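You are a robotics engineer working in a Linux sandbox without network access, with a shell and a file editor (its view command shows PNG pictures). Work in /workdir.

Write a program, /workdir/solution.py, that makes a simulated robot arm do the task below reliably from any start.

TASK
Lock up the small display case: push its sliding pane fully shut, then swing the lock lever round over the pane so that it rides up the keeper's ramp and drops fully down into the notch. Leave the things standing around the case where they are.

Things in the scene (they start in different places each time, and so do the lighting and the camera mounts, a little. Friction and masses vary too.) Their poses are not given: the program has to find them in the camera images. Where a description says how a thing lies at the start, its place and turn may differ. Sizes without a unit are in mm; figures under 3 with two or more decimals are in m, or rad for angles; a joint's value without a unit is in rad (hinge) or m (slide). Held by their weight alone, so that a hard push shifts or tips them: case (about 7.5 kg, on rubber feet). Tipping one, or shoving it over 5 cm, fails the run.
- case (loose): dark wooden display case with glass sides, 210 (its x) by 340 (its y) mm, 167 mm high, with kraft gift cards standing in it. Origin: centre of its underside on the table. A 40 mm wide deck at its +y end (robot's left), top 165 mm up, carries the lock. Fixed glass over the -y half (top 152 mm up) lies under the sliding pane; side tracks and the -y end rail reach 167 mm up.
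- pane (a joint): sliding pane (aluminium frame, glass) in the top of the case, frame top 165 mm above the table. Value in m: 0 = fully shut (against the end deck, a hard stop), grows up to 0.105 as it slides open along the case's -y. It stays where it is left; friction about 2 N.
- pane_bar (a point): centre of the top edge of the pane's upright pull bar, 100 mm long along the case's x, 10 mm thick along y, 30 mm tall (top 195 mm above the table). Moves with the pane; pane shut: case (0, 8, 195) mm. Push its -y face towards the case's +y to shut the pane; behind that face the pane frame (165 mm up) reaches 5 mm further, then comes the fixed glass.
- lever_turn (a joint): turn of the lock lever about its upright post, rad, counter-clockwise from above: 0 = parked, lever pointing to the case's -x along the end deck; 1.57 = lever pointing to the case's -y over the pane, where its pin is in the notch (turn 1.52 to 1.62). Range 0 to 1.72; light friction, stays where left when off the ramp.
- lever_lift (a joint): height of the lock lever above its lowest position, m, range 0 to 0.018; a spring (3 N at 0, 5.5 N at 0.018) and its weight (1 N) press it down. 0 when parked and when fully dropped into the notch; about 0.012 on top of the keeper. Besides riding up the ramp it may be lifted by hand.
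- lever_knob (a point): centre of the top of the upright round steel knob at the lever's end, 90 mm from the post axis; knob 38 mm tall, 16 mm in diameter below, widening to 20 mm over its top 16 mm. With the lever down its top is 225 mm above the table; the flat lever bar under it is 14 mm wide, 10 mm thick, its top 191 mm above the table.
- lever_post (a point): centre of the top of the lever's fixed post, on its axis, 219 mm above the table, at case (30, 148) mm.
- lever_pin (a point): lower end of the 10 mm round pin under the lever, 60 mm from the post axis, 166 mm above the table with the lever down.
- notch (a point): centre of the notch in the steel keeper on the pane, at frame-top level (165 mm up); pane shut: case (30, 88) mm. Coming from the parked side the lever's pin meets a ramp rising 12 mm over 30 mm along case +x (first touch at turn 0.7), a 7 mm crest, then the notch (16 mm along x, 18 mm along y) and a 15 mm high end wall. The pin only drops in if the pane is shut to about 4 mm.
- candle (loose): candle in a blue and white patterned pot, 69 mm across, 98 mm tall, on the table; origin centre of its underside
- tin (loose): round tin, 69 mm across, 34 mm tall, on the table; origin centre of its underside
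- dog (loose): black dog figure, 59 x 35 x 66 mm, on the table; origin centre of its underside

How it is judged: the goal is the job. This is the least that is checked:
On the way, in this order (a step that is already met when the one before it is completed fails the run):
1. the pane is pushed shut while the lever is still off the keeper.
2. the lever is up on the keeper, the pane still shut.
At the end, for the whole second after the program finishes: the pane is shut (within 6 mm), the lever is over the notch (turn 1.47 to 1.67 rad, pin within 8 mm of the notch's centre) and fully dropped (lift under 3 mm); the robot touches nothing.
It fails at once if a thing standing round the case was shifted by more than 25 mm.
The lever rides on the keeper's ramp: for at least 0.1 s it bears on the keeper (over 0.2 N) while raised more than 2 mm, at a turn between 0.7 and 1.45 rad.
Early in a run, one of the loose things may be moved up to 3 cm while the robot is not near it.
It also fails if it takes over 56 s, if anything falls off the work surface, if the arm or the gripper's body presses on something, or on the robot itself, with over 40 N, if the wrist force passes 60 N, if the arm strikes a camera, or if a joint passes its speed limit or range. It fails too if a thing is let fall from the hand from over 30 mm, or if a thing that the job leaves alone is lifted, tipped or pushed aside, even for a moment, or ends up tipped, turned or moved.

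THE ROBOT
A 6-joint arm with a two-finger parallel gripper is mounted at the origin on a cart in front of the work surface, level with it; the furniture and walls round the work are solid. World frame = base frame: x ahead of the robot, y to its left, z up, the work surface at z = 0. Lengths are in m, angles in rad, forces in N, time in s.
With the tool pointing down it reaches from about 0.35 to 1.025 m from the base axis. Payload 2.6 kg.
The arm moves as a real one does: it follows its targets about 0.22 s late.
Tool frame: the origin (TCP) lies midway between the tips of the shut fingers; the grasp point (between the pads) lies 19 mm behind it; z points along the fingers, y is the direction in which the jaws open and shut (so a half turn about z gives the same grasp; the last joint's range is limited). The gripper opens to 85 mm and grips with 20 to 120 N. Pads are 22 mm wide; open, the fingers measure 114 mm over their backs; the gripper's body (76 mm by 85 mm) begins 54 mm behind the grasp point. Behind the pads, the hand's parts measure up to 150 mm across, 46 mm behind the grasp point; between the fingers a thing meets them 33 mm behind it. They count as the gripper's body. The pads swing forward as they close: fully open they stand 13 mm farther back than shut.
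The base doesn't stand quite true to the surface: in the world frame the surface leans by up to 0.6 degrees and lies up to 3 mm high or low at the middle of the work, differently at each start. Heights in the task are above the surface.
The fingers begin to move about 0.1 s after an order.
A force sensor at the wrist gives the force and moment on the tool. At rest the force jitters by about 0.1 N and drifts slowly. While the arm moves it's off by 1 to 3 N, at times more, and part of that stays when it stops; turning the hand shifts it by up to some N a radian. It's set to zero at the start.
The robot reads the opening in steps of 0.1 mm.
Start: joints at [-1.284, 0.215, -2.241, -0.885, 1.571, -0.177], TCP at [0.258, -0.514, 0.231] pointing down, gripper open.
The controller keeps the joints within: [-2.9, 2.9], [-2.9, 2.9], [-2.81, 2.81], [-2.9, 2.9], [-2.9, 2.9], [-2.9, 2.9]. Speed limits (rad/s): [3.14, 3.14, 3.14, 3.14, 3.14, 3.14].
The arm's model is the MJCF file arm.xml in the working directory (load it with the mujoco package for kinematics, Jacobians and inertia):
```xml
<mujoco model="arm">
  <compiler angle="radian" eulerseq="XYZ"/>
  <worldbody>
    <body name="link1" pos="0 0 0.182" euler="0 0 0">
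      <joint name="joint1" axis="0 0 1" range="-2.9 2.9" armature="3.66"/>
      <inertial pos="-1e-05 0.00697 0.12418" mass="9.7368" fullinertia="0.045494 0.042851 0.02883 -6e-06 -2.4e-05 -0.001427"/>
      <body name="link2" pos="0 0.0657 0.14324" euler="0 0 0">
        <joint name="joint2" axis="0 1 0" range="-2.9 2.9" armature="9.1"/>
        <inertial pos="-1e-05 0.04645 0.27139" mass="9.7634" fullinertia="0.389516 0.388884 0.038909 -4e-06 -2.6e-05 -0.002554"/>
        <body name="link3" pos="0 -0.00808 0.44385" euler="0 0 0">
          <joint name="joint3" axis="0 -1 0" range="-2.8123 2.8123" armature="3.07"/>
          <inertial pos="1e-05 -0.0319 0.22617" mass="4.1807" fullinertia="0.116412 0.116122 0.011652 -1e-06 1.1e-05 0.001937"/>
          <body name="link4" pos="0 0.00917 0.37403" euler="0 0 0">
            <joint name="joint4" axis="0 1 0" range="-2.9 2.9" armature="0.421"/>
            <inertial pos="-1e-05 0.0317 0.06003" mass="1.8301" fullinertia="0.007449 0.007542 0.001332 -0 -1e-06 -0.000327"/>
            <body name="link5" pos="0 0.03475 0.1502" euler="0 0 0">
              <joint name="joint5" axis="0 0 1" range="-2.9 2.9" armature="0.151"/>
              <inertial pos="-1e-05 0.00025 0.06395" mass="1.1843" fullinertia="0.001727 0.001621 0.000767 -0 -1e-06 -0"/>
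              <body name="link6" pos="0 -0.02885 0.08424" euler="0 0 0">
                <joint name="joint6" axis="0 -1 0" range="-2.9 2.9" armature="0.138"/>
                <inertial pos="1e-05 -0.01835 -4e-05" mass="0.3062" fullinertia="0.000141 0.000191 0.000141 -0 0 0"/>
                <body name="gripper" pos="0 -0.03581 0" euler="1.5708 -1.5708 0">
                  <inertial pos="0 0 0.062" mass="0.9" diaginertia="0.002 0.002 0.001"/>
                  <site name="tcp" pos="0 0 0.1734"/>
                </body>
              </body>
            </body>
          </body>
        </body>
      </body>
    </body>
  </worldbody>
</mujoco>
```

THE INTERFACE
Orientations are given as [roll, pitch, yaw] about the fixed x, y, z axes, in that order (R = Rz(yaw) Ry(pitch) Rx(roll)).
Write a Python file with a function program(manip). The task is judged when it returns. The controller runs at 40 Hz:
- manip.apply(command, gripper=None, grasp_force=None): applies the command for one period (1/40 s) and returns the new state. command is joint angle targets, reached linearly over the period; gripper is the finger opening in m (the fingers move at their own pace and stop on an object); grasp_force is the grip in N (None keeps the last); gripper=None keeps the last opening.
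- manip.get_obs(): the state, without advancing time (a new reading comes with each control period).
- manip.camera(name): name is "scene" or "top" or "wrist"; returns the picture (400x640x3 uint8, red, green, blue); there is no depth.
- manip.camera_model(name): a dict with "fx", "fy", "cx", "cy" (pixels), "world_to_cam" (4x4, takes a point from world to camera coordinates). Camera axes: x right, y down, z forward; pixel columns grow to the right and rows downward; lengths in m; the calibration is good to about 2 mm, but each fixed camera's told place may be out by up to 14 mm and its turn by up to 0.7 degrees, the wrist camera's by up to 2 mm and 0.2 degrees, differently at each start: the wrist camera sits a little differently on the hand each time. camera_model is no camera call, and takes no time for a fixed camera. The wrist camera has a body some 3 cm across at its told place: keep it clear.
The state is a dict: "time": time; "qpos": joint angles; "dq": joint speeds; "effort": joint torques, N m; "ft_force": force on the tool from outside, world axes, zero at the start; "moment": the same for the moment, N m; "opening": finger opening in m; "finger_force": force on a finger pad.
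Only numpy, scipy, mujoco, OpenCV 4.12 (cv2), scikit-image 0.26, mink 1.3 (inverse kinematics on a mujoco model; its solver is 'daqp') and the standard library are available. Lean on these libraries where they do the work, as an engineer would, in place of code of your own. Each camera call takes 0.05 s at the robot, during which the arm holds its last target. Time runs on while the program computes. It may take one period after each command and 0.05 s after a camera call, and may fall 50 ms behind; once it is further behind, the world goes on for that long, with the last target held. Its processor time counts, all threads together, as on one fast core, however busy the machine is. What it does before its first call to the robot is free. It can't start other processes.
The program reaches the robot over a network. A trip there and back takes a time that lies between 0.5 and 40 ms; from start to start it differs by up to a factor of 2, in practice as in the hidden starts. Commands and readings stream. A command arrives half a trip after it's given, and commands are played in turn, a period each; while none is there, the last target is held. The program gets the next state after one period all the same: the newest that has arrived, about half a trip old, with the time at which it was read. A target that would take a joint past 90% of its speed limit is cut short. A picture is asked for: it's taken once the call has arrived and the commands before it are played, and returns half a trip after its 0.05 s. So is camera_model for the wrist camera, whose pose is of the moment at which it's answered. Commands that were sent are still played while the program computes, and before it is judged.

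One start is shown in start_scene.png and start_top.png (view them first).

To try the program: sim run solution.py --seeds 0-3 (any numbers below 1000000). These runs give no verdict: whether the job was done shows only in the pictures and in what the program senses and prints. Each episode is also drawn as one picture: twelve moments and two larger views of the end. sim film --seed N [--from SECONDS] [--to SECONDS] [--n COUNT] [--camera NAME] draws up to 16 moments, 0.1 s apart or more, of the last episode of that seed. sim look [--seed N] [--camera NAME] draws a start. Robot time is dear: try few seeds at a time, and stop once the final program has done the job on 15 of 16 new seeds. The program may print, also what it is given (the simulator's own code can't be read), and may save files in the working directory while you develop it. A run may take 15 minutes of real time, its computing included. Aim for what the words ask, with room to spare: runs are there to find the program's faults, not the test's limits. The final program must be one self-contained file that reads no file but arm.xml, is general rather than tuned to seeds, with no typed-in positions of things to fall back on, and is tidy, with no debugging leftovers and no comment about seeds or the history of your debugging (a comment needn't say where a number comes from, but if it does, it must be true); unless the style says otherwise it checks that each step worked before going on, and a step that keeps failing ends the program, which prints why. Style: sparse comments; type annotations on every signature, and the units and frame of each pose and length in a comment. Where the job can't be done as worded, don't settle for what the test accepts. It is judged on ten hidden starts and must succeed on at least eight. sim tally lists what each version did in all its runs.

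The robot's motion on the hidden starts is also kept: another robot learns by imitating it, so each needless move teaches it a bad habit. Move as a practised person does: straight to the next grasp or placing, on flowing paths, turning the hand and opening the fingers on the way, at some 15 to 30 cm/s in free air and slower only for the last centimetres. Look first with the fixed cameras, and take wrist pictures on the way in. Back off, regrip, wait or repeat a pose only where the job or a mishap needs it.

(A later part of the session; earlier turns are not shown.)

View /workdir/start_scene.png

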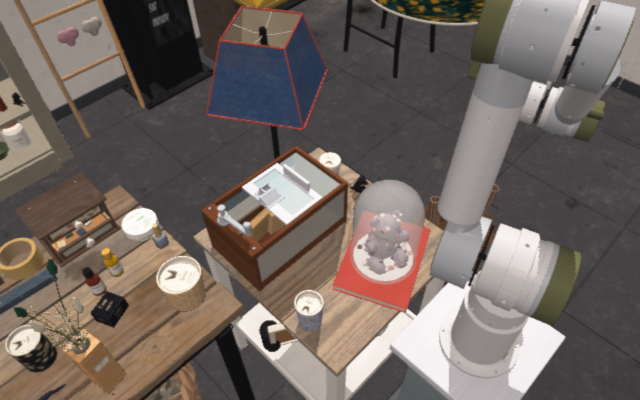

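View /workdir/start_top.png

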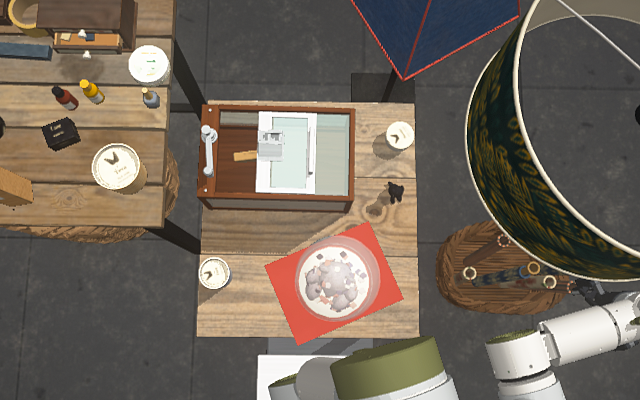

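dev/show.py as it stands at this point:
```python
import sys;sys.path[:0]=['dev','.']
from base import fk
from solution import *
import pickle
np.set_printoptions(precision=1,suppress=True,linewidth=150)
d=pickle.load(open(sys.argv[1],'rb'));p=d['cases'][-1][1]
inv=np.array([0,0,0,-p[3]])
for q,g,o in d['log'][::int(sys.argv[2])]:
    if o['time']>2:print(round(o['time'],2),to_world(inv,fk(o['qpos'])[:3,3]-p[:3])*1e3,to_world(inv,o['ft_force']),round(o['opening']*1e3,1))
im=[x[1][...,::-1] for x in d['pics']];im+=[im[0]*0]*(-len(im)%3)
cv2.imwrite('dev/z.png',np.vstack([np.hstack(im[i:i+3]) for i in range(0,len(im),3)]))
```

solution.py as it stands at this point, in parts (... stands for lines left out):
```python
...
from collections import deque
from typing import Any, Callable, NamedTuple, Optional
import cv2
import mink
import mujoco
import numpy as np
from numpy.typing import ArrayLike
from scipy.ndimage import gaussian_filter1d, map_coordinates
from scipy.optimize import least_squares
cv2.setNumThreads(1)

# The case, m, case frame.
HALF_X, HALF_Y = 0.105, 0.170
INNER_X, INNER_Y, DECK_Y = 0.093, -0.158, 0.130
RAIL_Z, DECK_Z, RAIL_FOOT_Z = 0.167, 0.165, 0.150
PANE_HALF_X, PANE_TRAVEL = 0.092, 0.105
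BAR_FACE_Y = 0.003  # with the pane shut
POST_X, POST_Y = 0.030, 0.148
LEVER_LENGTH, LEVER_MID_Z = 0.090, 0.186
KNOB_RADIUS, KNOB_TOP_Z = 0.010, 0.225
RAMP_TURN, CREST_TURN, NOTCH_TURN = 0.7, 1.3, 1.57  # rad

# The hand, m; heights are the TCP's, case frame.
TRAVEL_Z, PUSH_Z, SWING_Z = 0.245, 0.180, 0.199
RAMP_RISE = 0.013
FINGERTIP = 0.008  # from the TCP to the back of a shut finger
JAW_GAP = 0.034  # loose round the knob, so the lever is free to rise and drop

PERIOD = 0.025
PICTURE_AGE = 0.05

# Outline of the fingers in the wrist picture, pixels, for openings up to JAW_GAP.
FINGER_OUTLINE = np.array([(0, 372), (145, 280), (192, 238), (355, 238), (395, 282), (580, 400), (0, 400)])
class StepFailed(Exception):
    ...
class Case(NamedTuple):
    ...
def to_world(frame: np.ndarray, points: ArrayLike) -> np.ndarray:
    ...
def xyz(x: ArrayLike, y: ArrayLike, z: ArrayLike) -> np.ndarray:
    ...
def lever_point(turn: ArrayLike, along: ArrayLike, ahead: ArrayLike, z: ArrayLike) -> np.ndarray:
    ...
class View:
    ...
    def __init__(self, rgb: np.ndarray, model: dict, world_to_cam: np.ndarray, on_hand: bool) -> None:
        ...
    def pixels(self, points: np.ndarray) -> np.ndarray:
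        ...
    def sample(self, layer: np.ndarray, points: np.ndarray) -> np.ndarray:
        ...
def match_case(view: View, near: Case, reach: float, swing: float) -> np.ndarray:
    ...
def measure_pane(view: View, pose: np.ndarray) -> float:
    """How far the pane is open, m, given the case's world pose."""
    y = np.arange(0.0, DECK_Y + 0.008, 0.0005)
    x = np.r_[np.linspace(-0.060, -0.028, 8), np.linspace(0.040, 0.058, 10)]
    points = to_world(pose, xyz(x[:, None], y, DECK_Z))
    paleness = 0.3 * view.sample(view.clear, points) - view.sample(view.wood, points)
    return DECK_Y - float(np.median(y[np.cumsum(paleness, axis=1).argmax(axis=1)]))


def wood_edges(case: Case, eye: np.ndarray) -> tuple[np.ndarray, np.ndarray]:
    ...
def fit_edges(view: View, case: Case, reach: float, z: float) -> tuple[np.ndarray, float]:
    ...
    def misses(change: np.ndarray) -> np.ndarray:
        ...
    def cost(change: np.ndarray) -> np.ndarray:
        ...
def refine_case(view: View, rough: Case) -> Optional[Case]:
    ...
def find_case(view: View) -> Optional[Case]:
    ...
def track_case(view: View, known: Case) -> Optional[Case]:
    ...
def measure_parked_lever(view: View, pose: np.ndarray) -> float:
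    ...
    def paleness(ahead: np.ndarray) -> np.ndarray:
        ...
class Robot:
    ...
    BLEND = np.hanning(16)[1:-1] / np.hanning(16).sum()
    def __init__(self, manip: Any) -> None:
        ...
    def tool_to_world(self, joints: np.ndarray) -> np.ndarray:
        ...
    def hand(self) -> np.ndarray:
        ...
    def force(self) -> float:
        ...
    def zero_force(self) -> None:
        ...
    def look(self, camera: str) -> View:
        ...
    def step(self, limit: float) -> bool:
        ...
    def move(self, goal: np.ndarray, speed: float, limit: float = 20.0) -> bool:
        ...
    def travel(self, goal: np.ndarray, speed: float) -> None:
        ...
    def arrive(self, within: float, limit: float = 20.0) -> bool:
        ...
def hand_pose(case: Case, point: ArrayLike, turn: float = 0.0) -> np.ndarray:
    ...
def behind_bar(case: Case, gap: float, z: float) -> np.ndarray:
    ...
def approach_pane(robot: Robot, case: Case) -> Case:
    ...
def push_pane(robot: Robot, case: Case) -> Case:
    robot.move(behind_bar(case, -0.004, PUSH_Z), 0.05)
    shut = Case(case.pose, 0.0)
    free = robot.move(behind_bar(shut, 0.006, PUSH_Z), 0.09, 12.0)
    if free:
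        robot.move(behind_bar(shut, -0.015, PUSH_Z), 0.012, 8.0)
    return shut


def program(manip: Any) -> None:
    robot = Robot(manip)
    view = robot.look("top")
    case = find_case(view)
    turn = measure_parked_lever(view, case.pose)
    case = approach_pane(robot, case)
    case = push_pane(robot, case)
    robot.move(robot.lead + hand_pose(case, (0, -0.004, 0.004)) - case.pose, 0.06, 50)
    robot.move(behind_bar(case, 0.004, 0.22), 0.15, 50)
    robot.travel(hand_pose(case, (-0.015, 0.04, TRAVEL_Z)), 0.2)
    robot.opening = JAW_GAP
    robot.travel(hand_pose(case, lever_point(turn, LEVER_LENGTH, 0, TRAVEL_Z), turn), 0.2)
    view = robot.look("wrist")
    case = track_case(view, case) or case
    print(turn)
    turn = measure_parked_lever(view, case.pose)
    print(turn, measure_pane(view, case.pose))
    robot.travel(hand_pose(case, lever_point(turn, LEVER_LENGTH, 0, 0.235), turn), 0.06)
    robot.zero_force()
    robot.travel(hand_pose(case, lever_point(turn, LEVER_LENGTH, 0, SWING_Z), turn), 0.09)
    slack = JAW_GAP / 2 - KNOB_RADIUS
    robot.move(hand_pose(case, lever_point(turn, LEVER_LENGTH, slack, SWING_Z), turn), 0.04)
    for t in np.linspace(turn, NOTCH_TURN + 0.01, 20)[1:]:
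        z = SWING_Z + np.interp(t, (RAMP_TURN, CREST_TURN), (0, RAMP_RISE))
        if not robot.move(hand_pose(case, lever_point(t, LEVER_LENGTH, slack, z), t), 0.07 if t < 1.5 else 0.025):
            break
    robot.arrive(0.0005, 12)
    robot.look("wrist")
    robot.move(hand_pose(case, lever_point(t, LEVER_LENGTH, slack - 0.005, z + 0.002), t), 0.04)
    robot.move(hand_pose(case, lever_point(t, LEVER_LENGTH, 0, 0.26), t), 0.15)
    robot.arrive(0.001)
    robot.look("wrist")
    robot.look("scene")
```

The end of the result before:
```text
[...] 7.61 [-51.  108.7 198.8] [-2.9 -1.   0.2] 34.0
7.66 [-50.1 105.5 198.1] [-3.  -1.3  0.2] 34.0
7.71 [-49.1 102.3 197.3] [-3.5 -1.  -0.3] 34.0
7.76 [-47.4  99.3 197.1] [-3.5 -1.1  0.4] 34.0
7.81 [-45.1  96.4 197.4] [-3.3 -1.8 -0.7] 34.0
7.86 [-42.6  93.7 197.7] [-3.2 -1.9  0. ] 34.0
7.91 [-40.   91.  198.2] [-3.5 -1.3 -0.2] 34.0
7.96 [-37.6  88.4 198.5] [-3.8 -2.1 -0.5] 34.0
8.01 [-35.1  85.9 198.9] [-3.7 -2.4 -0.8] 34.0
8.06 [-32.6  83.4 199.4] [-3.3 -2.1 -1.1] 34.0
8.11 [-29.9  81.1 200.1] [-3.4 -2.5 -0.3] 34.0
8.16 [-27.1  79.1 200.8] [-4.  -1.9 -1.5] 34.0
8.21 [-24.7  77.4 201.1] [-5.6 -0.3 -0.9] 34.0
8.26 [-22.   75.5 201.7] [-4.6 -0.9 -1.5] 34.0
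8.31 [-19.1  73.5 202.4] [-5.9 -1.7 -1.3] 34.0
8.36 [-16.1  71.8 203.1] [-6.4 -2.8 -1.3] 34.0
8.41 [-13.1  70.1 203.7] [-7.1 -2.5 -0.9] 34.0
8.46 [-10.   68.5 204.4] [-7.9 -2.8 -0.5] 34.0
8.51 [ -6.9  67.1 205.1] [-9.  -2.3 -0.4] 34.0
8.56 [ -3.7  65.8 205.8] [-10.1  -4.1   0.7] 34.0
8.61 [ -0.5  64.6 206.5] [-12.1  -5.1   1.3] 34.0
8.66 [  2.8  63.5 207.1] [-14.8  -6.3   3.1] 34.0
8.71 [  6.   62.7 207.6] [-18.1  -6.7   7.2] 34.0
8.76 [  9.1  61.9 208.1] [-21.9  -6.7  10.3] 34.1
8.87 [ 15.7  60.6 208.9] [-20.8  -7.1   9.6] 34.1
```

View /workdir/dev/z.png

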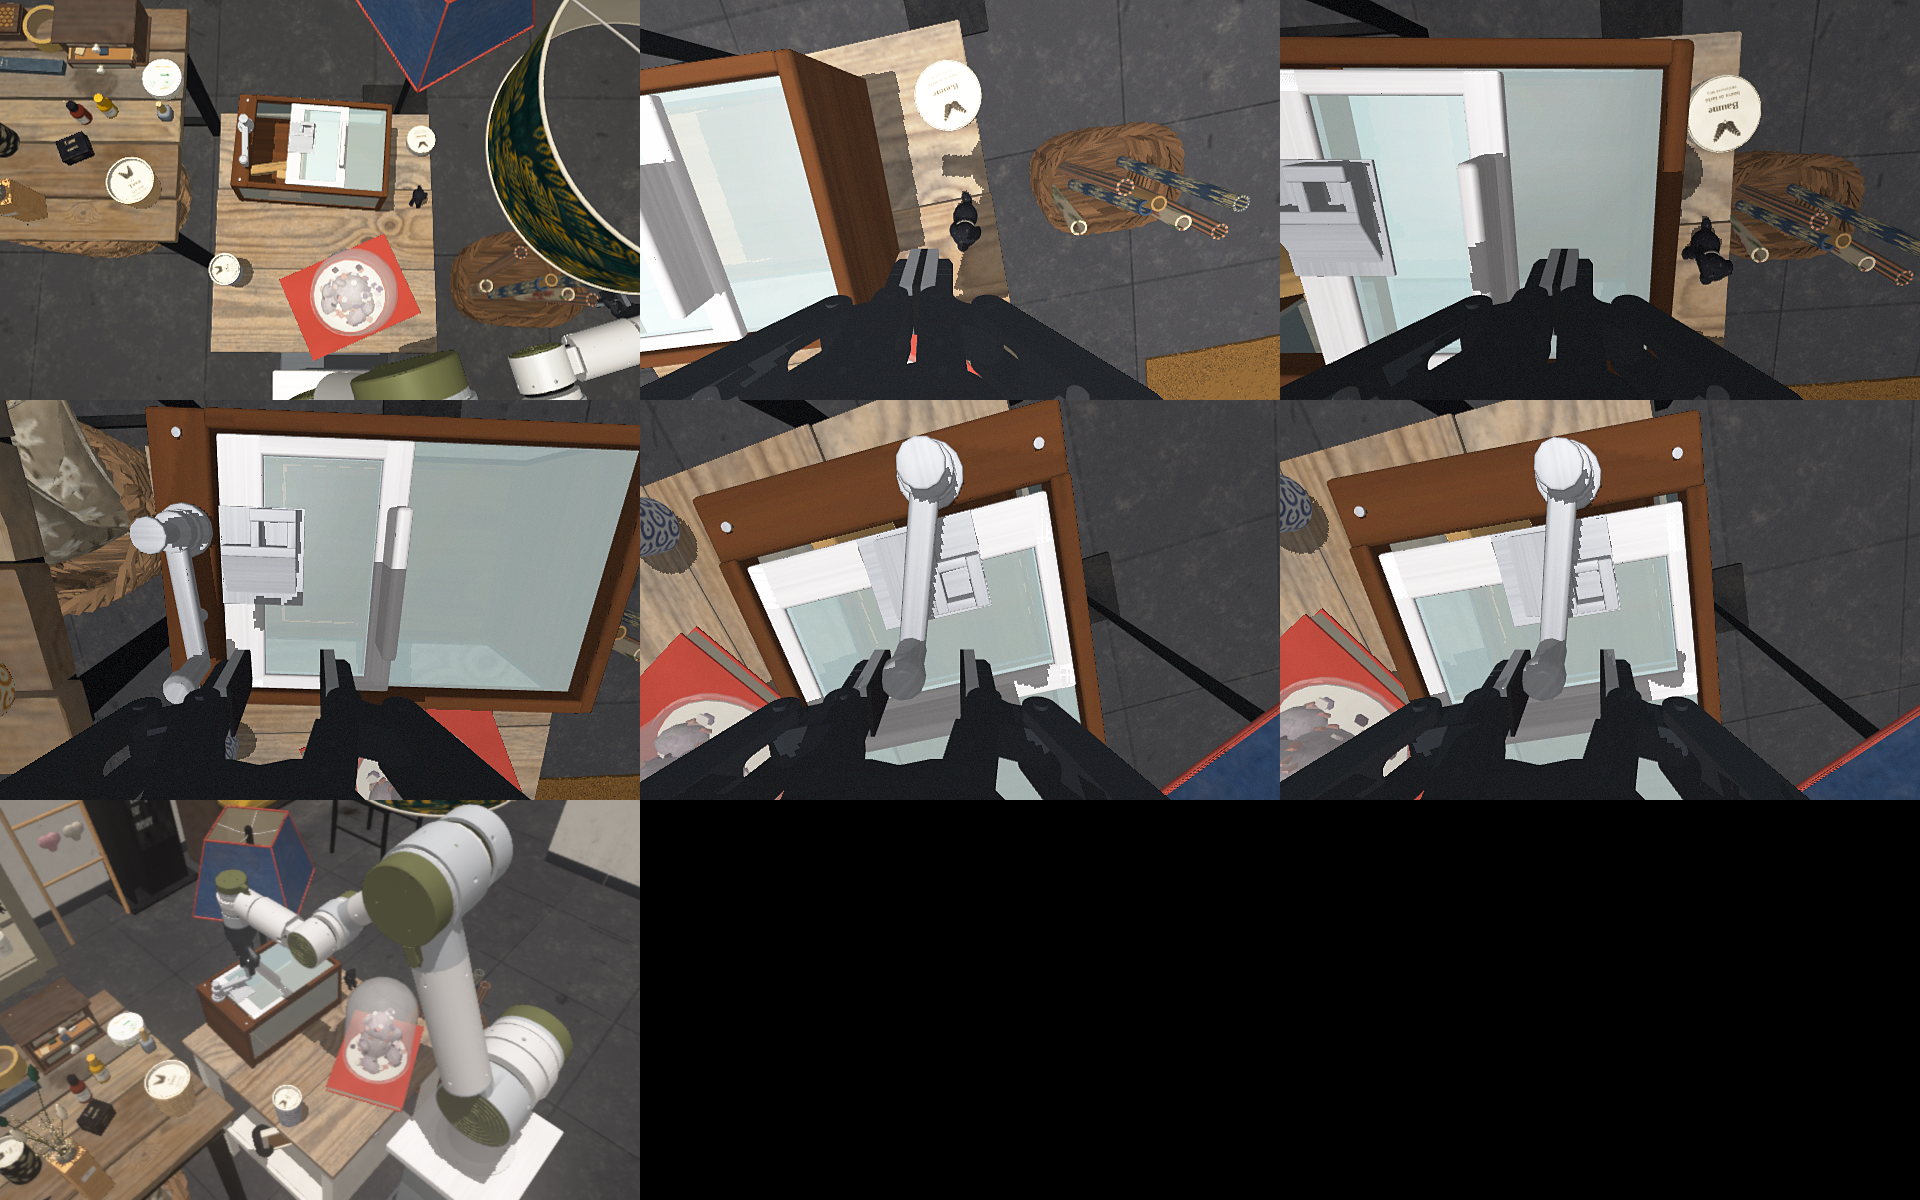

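```bash
cd /workdir; cp $(sim film --seed 0 --from 7.8 --to 8.9 --n 12 --camera wrist | grep -o '/workdir.*png') dev/f1.png; cp $(sim film --seed 0 --from 2.5 --to 3.3 --n 9 --camera top| grep -o '/workdir.*png') dev/f2.png;  python dev/show.py $(ls -t dev/run_*.pkl|head -1) 1 | tail -48
```

View /workdir/dev/f1.png

View /workdir/dev/f2.png

```text
7.66 [-50.1 105.5 198.1] [-3.  -1.3  0.2] 34.0
7.68 [-49.6 103.8 197.7] [-3.5 -1.5  0.4] 34.0
7.71 [-49.1 102.3 197.3] [-3.5 -1.  -0.3] 34.0
7.73 [-48.4 100.8 197.1] [-3.5 -0.8  0. ] 34.0
7.76 [-47.4  99.3 197.1] [-3.5 -1.1  0.4] 34.0
7.78 [-46.2  97.9 197.2] [-3.6 -1.2 -0.4] 34.0
7.81 [-45.1  96.4 197.4] [-3.3 -1.8 -0.7] 34.0
7.83 [-43.8  95.  197.6] [-3.7 -1.5 -0.1] 34.0
7.86 [-42.6  93.7 197.7] [-3.2 -1.9  0. ] 34.0
7.88 [-41.3  92.4 198. ] [-3.8 -1.8  0.1] 34.0
7.91 [-40.   91.  198.2] [-3.5 -1.3 -0.2] 34.0
7.93 [-38.7  89.7 198.4] [-3.5 -1.1 -0.1] 34.0
7.96 [-37.6  88.4 198.5] [-3.8 -2.1 -0.5] 34.0
7.98 [-36.4  87.1 198.7] [-3.9 -2.3 -0.7] 34.0
8.01 [-35.1  85.9 198.9] [-3.7 -2.4 -0.8] 34.0
8.03 [-33.9  84.6 199.1] [-3.4 -2.6 -1. ] 34.0
8.06 [-32.6  83.4 199.4] [-3.3 -2.1 -1.1] 34.0
8.08 [-31.2  82.3 199.7] [-3.3 -1.9 -0.5] 34.0
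8.11 [-29.9  81.1 200.1] [-3.4 -2.5 -0.3] 34.0
8.13 [-28.5  80.  200.4] [-3.7 -2.6 -1.1] 34.0
8.16 [-27.1  79.1 200.8] [-4.  -1.9 -1.5] 34.0
8.18 [-25.9  78.2 201. ] [-4.1 -0.5 -1.6] 34.0
8.21 [-24.7  77.4 201.1] [-5.6 -0.3 -0.9] 34.0
8.23 [-23.4  76.5 201.4] [-5.2 -0.8 -0.9] 34.0
8.26 [-22.   75.5 201.7] [-4.6 -0.9 -1.5] 34.0
8.28 [-20.6  74.5 202. ] [-5.2 -1.  -1.7] 34.0
8.31 [-19.1  73.5 202.4] [-5.9 -1.7 -1.3] 34.0
8.33 [-17.6  72.6 202.7] [-5.6 -2.7 -1. ] 34.0
8.36 [-16.1  71.8 203.1] [-6.4 -2.8 -1.3] 34.0
8.38 [-14.6  70.9 203.4] [-7.2 -2.  -0.7] 34.0
8.41 [-13.1  70.1 203.7] [-7.1 -2.5 -0.9] 34.0
8.43 [-11.6  69.3 204.1] [-7.8 -3.1 -0.8] 34.0
8.46 [-10.   68.5 204.4] [-7.9 -2.8 -0.5] 34.0
8.48 [ -8.5  67.8 204.8] [-8.4 -3.3  0. ] 34.0
8.51 [ -6.9  67.1 205.1] [-9.  -2.3 -0.4] 34.0
8.53 [ -5.3  66.4 205.5] [-9.3 -2.7 -0.2] 34.0
8.56 [ -3.7  65.8 205.8] [-10.1  -4.1   0.7] 34.0
8.58 [ -2.1  65.2 206.1] [-10.9  -4.1   0.5] 34.0
8.61 [ -0.5  64.6 206.5] [-12.1  -5.1   1.3] 34.0
8.63 [  1.2  64.  206.8] [-13.1  -5.6   2.1] 34.0
8.66 [  2.8  63.5 207.1] [-14.8  -6.3   3.1] 34.0
8.68 [  4.4  63.1 207.3] [-16.5  -6.    4.6] 34.0
8.71 [  6.   62.7 207.6] [-18.1  -6.7   7.2] 34.0
8.73 [  7.6  62.3 207.8] [-19.7  -6.3   8.8] 34.0
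8.76 [  9.1  61.9 208.1] [-21.9  -6.7  10.3] 34.1
8.84 [ 14.5  60.9 208.8] [-19.   -6.    9.4] 34.1
8.87 [ 15.7  60.6 208.9] [-20.8  -7.1   9.6] 34.1
8.89 [ 17.   60.4 209.2] [-21.2  -8.2  11.7] 34.1
```

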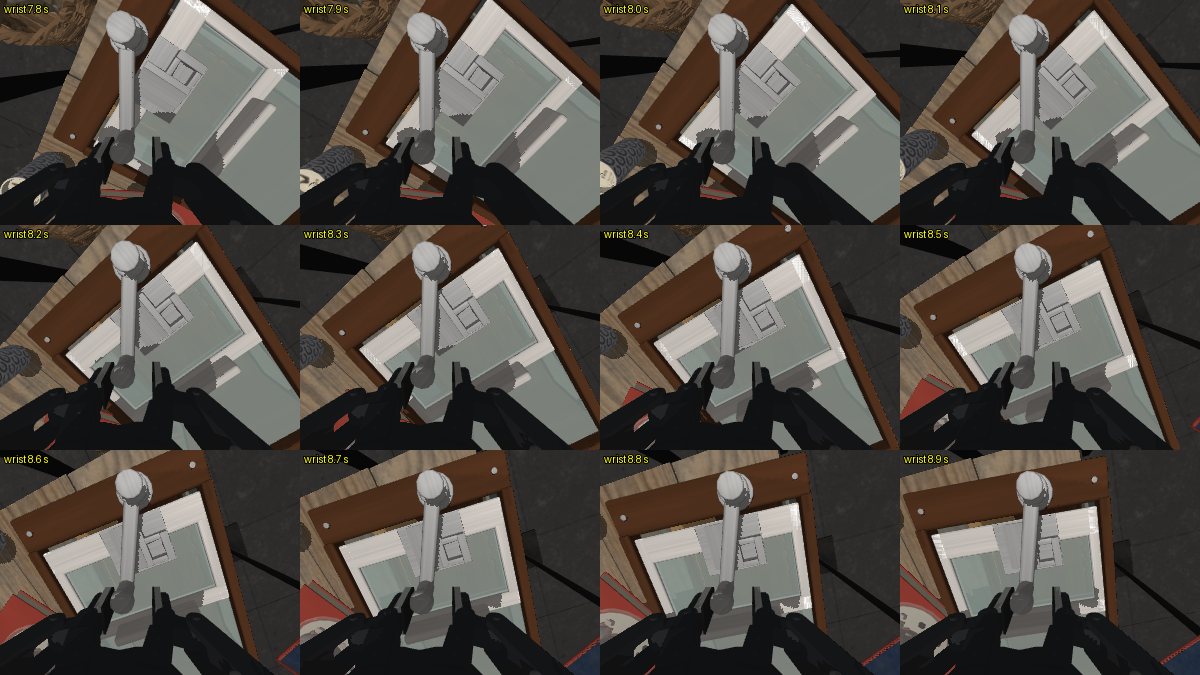

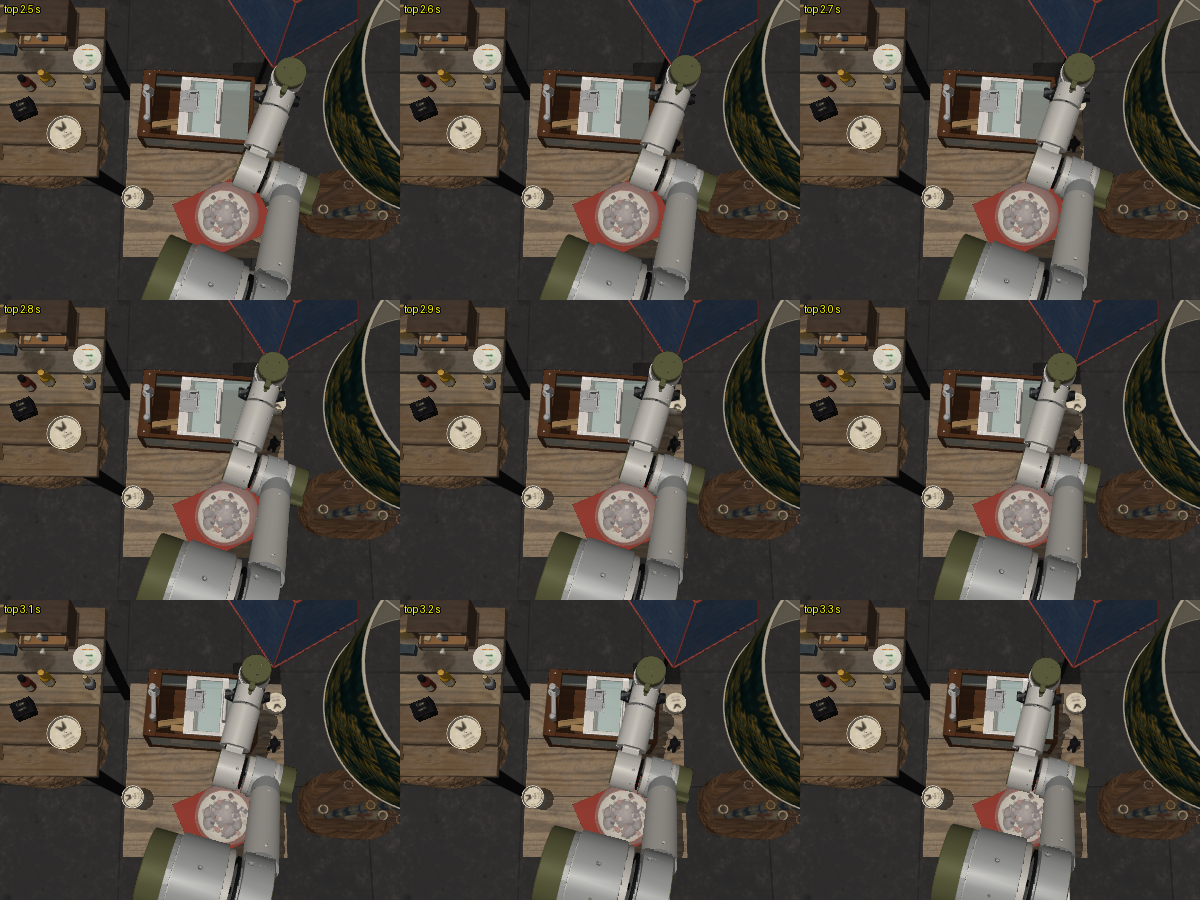

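```bash
cd /workdir; python - <<'E'
s=open('solution.py').read()
def r(a,b,n=1):
    global s
    assert s.count(a)==n,(a,s.count(a))
    s=s.replace(a,b)
r("BAR_FACE_Y = 0.003  #","BAR_FACE_Y, PANE_FRONT_Y = 0.003, 0.128  #")
r("return DECK_Y - float(np.median","return PANE_FRONT_Y - float(np.median")
r("0.245, 0.180, 0.199","0.245, 0.180, 0.189")
r("RAMP_RISE = 0.013","RAMP_RISE = 0.029")
r("FINGERTIP = 0.008","FINGERTIP = 0.010")
r("np.interp(t, (RAMP_TURN, CREST_TURN), (0, RAMP_RISE))","np.interp(t, (RAMP_TURN - 0.08, CREST_TURN + 0.05), (0, RAMP_RISE))")
r('''    robot.move(behind_bar(case, -0.004, PUSH_Z), 0.05)
    shut = Case(case.pose, 0.0)
    free = robot.move(behind_bar(shut, 0.006, PUSH_Z), 0.09, 12.0)
    if free:
''','''    shut = Case(case.pose, 0.0)
    free = robot.move(behind_bar(shut, 0.010, PUSH_Z), 0.065, 10.0)
    shut = track_case(robot.look("wrist"), Case(case.pose, 0.035)) or shut
    shut = Case(shut.pose, 0.0)
    if free and robot.move(behind_bar(shut, 0.004, PUSH_Z), 0.04, 10.0):
''')
r("(0, -0.004, 0.004)) - case.pose, 0.06, 50)","(0, -0.010, 0.0)) - case.pose, 0.06, 50)")
r("behind_bar(case, 0.004, 0.22)","behind_bar(case, 0.008, 0.22)")
r("slack - 0.005, z + 0.002), t), 0.04)","slack - 0.005, z + 0.002), t), 0.04, 50)")
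r("0, 0.26), t), 0.15)","0, 0.26), t), 0.15, 50)")
open('solution.py','w').write(s)
E
cat solution.py dev/tail.py > dev/rec.py; sim run dev/rec.py --seeds 0-2; python dev/show.py $(ls -t dev/run_647*.pkl|head -1) 2 | awk '$1>4.7'
```

View /workdir/dev/z.png

```text
seed 0: ran (12.99 s, 0.12 s of it while the program computed)
  peaks (forces smoothed over 0.04 s; joint_speed as a share of its limit): {'wrist_N': 11.22, 'joint_speed': 0.28}
  printed:
    0.18 measure_pane 0.07400000000000001
    0.18 measure_pane 0.07300000000000001
    0.18 find_case Case(pose=array([ 0.6476,  0.0689,  0.0006, -0.0753]), pane=0.07300000000000001)
    0.18 measure_parked_lever 0.08000000000000015
    2.42 track_case Case(pose=array([ 0.6385,  0.0702,  0.001 , -0.0687]), pane=0.07300000000000001)
    3.29 track_case Case(pose=array([ 0.6402,  0.0523,  0.0006, -0.0659]), pane=0.07300000000000001)
    4.21 track_case Case(pose=array([ 0.6402,  0.0491, -0.    , -0.0653]), pane=0.035)
    6.62 track_case Case(pose=array([ 0.6391,  0.05  ,  0.0043, -0.0711]), pane=0.0)
    0.08000000000000015
    6.62 measure_parked_lever 0.07500000000000015
    6.62 measure_pane 0.0015000000000000013
    0.07500000000000015 0.0015000000000000013
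    dev/run_6475_688.pkl
seed 1: ran (12.88 s, 0.1 s of it while the program computed)
  peaks (forces smoothed over 0.04 s; joint_speed as a share of its limit): {'wrist_N': 11.0, 'joint_speed': 0.28}
  printed:
    0.17 measure_pane 0.068
    0.17 measure_pane 0.0665
    0.17 find_case Case(pose=array([ 0.6101,  0.1434, -0.0003,  0.2328]), pane=0.0665)
    0.17 measure_parked_lever 0.07500000000000015
    2.61 track_case Case(pose=array([ 0.6444,  0.118 , -0.0003,  0.2275]), pane=0.0665)
    3.38 track_case None
    4.46 track_case None
    6.49 track_case None
    0.07500000000000015
    6.49 measure_parked_lever 0.08000000000000015
    6.49 measure_pane 0.0005000000000000004
    0.08000000000000015 0.0005000000000000004
    dev/run_6100_1433.pkl
seed 2: ran (13.42 s, 0.15 s of it while the program computed)
  peaks (forces smoothed over 0.04 s; joint_speed as a share of its limit): {'wrist_N': 12.13, 'joint_speed': 0.28}
  printed:
    0.22 measure_pane 0.0815
    0.22 measure_pane 0.0825
    0.22 find_case Case(pose=array([ 0.6249,  0.1005,  0.0007, -0.0265]), pane=0.0825)
    0.22 measure_parked_lever 0.10000000000000017
    2.46 track_case Case(pose=array([ 0.6266,  0.1057,  0.0004, -0.0299]), pane=0.0825)
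    3.29 track_case Case(pose=array([ 0.6249,  0.106 , -0.0001, -0.0231]), pane=0.0825)
    4.63 track_case Case(pose=array([ 0.6245,  0.1048, -0.0009, -0.023 ]), pane=0.035)
    6.97 track_case Case(pose=array([ 0.6239,  0.1035,  0.0017, -0.0288]), pane=0.0)
    0.10000000000000017
    6.97 measure_parked_lever 0.08500000000000016
    6.97 measure_pane 0.0
    0.08500000000000016 0.0
    dev/run_6249_1005.pkl
seed 0 drawn, picture: /workdir/pics/film_7_0.png
seed 1 drawn, picture: /workdir/pics/film_7_1.png
seed 2 drawn, picture: /workdir/pics/film_7_2.png
3 run
4.71 [  1.4 -12.7 176.2] [-4.1 -3.   1.2] -0.0
4.76 [  1.5 -11.6 176.1] [-3.9 -3.1  0.6] -0.0
4.81 [  1.5 -10.8 176.1] [-4.1 -3.2  1.1] -0.0
4.86 [  1.5 -10.  176.1] [-3.9 -3.2  1.1] -0.0
4.91 [  1.5  -9.3 176.1] [-3.5 -3.   1.2] -0.0
4.96 [  1.5  -8.7 176.1] [-3.8 -2.9  1.3] -0.0
5.01 [  1.5  -8.  176.1] [-3.6 -3.2  1.5] -0.0
5.06 [  1.5  -7.4 176. ] [-3.2 -3.1  1.5] -0.0
5.11 [  1.5  -6.8 176. ] [-3.5 -3.3  1.9] -0.0
5.16 [  1.5  -6.4 176. ] [-3.8 -4.8  2.1] -0.0
5.21 [  1.5  -6.3 176. ] [-4.2 -6.4  2.8] -0.0
5.26 [  1.5  -6.3 176. ] [-4.5 -8.5  3.6] -0.0
5.31 [  1.5  -6.2 176.1] [ -5.1 -10.    3.7] -0.0
5.36 [  1.5  -6.2 176.1] [ -5.6 -11.    4.4] -0.0
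5.41 [  1.5  -6.2 176. ] [ -5.8 -10.5   4.4] -0.0
5.46 [  1.5  -6.2 176. ] [ -5.6 -11.2   4.3] -0.0
5.51 [  1.5  -6.2 176. ] [ -5.5 -10.8   4.6] -0.0
5.56 [  1.5  -6.2 176. ] [ -5.4 -10.3   4.6] -0.0
5.61 [  1.5  -6.3 176. ] [-6.1 -7.1  5.2] -0.0
5.66 [  1.6  -6.4 175.8] [-2.4 -3.2  2.4] -0.0
5.71 [  0.9  -6.6 175. ] [-1.5 -0.8  0.6] -0.0
5.76 [ -0.8  -8.  173.8] [-2.5 -0.6 -1.7] -0.0
5.81 [ -1.7  -9.9 175.6] [-2.8 -0.7 -2.2] 0.0
5.86 [ -1.  -11.2 181.2] [-2.2 -1.2 -0.9] 0.0
5.91 [  0.1 -12.1 188.4] [-2.  -1.3 -0. ] 0.0
5.96 [  0.9 -12.3 195.8] [-1.9 -1.3  0.4] 0.0
6.01 [  0.9 -11.8 202.6] [-2.2 -0.4  0.3] 0.0
6.06 [  0.4 -10.7 208.6] [-1.7 -2.2 -0. ] 0.0
6.11 [ -0.9  -6.7 214. ] [-2.  -2.   0.3] 0.0
6.16 [ -2.8  -0.4 219.1] [-2.8 -1.3  0.1] 3.5
6.21 [ -4.9   7.  223.9] [-2.7 -1.9  0.2] 10.9
6.26 [ -7.2  15.4 228.3] [-2.8 -1.8  0.2] 18.2
6.31 [ -9.8  24.3 232.2] [-3.  -1.5  0.2] 25.7
6.36 [-12.7  33.4 235.3] [-2.5 -1.4  0.2] 32.9
6.41 [-15.5  42.7 237.9] [-2.6 -1.  -0.2] 34.0
6.46 [-17.9  52.  240.5] [-2.5 -1.1 -0.2] 34.0
6.51 [-20.8  61.1 242.4] [-3.  -1.4  0.6] 34.0
6.56 [-25.1  70.3 242.6] [-3.4 -2.1 -0.1] 34.0
6.67 [-34.6  90.  242.2] [-1.9 -0.6 -0.2] 34.0
6.72 [-38.3  97.8 242.2] [-2.8 -0.4  0.5] 34.0
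6.77 [-41.5 103.6 241.8] [-2.3 -1.9 -0.3] 34.0
6.82 [-45.  109.9 241.1] [-2.  -1.8 -0.4] 34.0
6.87 [-48.7 117.  240.5] [-2.8 -0.4  0.7] 34.0
6.92 [-52.2 123.5 239.5] [-3.4 -0.6  0.2] 34.0
6.97 [-55.  128.9 238.6] [-3.  -0.6 -0.8] 34.0
7.02 [-56.5 133.2 238.9] [-3.1 -0.8 -0.1] 34.0
7.07 [-56.7 136.6 238.9] [-2.9 -0.3  1.7] 34.0
7.12 [-57.2 138.5 235.9] [-2.5 -0.2  1.4] 34.0
7.17 [-58.2 139.3 230.8] [-2.4 -0.2  0.9] 34.0
7.22 [-59.  139.9 225.5] [-2.9 -0.4 -0.2] 34.0
7.27 [-59.2 140.1 220.4] [-3.  -0.5  0.1] 34.0
7.32 [-59.3 140.3 215.6] [-2.3 -0.9  0. ] 34.0
7.37 [-59.3 140.5 210.7] [-2.4 -0.7  0.1] 34.0
7.42 [-59.4 140.5 206. ] [-3.1 -1.  -0.1] 34.0
7.47 [-59.6 140.4 201.5] [-2.4 -0.8 -0.3] 34.0
7.52 [-59.8 140.3 197.5] [-2.2 -0.9 -0.4] 34.0
7.57 [-60.2 140.3 194.3] [-2.4 -0.8 -0.6] 34.0
7.62 [-60.5 140.2 192.1] [-2.5 -0.5 -0.5] 34.0
7.67 [-60.5 139.4 190.9] [-2.9 -0.1 -0.8] 34.0
7.72 [-60.1 137.5 190.3] [-2.4 -0.5 -0.4] 34.0
7.77 [-59.4 135.1 190. ] [-2.6 -0.7 -0.1] 34.0
7.82 [-58.8 132.6 189.8] [-3.  -0.2  0.3] 34.0
7.87 [-58.1 129.7 189.6] [-2.9 -0.3  0.7] 34.0
7.92 [-57.2 126.5 189.3] [-3.2  0.4  0.6] 34.0
7.97 [-56.2 123.3 189.1] [-3.  -0.8  0.5] 34.0
8.02 [-55.1 120.1 189.1] [-3.2 -1.3  0.4] 34.0
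8.07 [-53.9 116.8 189.1] [-3.5 -0.6  0.3] 34.0
8.12 [-52.6 113.5 189.2] [-3.  -0.9  0.2] 34.0
8.17 [-51.5 110.3 189.1] [-3.4 -1.2  0.5] 34.0
8.22 [-50.5 107.1 188.5] [-3.2 -0.8  0.5] 34.0
8.27 [-49.6 103.8 187.8] [-2.8 -1.1  0. ] 34.0
8.32 [-48.3 100.8 187.4] [-3.2 -1.5 -0.2] 34.0
8.37 [-46.   97.9 187.9] [-3.6 -2.4 -1.1] 34.0
8.42 [-43.5  95.1 188.7] [-3.6 -2.  -0.3] 34.0
8.47 [-41.1  92.4 189.5] [-3.6 -2.1 -0.7] 34.0
8.52 [-38.9  89.7 190.4] [-3.9 -2.  -0.8] 34.0
8.57 [-36.4  87.1 191.5] [-2.9 -2.4 -1.1] 34.0
8.62 [-33.9  84.7 192.8] [-3.3 -3.2 -0.9] 34.0
8.67 [-31.2  82.3 194.1] [-3.4 -2.7 -1.4] 34.0
8.72 [-28.6  80.1 195.5] [-3.3 -2.  -0.8] 34.0
8.77 [-26.2  78.3 196.7] [-3.8 -1.2 -2.4] 34.0
8.82 [-23.5  76.3 198. ] [-5.  -0.9 -3. ] 34.0
8.87 [-20.6  74.3 199.3] [-5.1 -1.6 -3.1] 34.0
8.92 [-17.7  72.5 200.7] [-5.4 -2.  -1.9] 34.0
8.97 [-14.6  70.8 202.2] [-5.3 -2.9 -1.9] 34.0
9.02 [-11.5  69.2 203.6] [-5.4 -2.4 -2.5] 34.0
9.07 [ -8.3  67.7 205.1] [-5.6 -3.2 -2.4] 34.0
9.12 [ -5.   66.4 206.5] [-5.6 -3.1 -2.2] 34.0
9.17 [ -1.7  65.2 208. ] [-5.2 -3.  -2.9] 34.0
9.22 [  1.6  64.1 209.4] [-5.8 -3.8 -3.2] 34.0
9.27 [  5.   63.2 210.7] [-5.  -3.2 -2.6] 34.0
9.32 [  8.4  62.3 211.9] [-5.5 -3.4 -3. ] 34.0
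9.37 [ 11.7  61.6 212.8] [-5.1 -3.9 -2.9] 34.0
9.42 [ 14.8  61.1 213.7] [-5.  -4.5 -2.1] 34.0
9.47 [ 17.5  60.7 214.2] [-4.  -4.8 -2.1] 34.0
9.52 [ 19.7  60.3 214.5] [-4.6 -4.4 -2.3] 34.0
9.57 [ 21.6  60.2 214.6] [-4.3 -4.4 -1.8] 34.0
9.62 [ 23.3  60.  214.7] [-3.6 -4.5 -2. ] 34.0
9.67 [ 24.8  59.9 214.7] [-4.5 -5.2 -1.7] 34.0
9.72 [ 26.2  59.9 214.7] [-4.3 -4.7 -2.3] 34.0
9.77 [ 27.8  59.9 215. ] [-3.8 -4.4 -0.9] 34.0
9.82 [ 29.4  59.9 215.3] [-2.8 -4.3 -1. ] 34.0
9.87 [ 30.9  60.  215.5] [-2.7 -4.3 -0.9] 34.0
9.92 [ 32.7  59.8 216.1] [-2.  -4.1 -0. ] 34.0
9.97 [ 34.3  59.5 216.9] [-2.6 -4.6 -0.5] 34.0
10.02 [ 35.5  59.2 217.2] [-2.8 -4.2 -0.4] 34.0
10.07 [ 36.1  59.  217.3] [-2.2 -3.8 -0.3] 34.0
10.12 [ 36.5  58.8 217.4] [-1.8 -3.9 -0.3] 34.0
10.17 [ 36.9  58.5 217.5] [-2.3 -3.8 -0.2] 34.0
10.22 [ 37.2  58.4 217.6] [-2.4 -4.3 -0.4] 34.0
10.27 [ 37.4  58.3 217.7] [-2.2 -4.2 -0.5] 34.0
10.38 [ 37.6  58.1 217.9] [-2.4 -4.3 -0.2] 34.0
10.43 [ 37.7  58.  217.9] [-2.1 -4.4 -0.2] 34.0
10.48 [ 37.8  58.  218. ] [-2.  -4.1 -0.1] 34.0
10.53 [ 37.8  58.  218. ] [-2.1 -4.  -0.2] 34.0
10.58 [ 37.8  58.  218. ] [-2.1 -4.2 -0.2] 34.0
10.63 [ 37.7  58.  218. ] [-2.1 -4.2  0.1] 34.0
10.68 [ 37.7  58.  217.9] [-1.8 -4.   0.2] 34.0
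10.73 [ 37.3  57.9 217.7] [-1.6 -4.3 -0.3] 34.0
10.78 [ 36.2  57.7 217.8] [-2.2 -4.8 -1.2] 34.0
10.83 [ 35.1  57.6 220.4] [-2.  -4.6 -1.4] 34.0
10.88 [ 34.1  57.7 225.1] [-1.6 -4.3  0.3] 34.0
10.93 [ 32.4  57.5 230.1] [-1.7 -4.8 -0.6] 34.0
10.98 [ 30.7  57.4 235. ] [-2.1 -4.7 -1.1] 34.0
11.03 [ 30.4  57.4 241.4] [-2.1 -4.7 -0.3] 34.0
11.08 [ 31.1  57.5 248.1] [-1.9 -5.  -0.2] 34.0
11.13 [ 31.7  57.5 253.4] [-1.9 -4.7  1.1] 34.0
11.18 [ 31.6  57.5 256.4] [-2.  -4.2  0.2] 34.0
11.23 [ 31.2  57.4 257.6] [-2.  -4.1  0.1] 34.0
11.28 [ 30.8  57.4 258.1] [-2.2 -4.6 -0.4] 34.0
11.33 [ 30.6  57.4 258.3] [-2.4 -4.5 -0.4] 34.0
11.38 [ 30.6  57.4 258.5] [-2.4 -4.4 -0.3] 34.0
11.43 [ 30.6  57.4 258.8] [-2.  -4.1 -0.4] 34.0
11.48 [ 30.6  57.4 259. ] [-2.1 -4.2 -0.6] 34.0
11.53 [ 30.7  57.4 259.2] [-2.1 -4.4  0.1] 34.0
```

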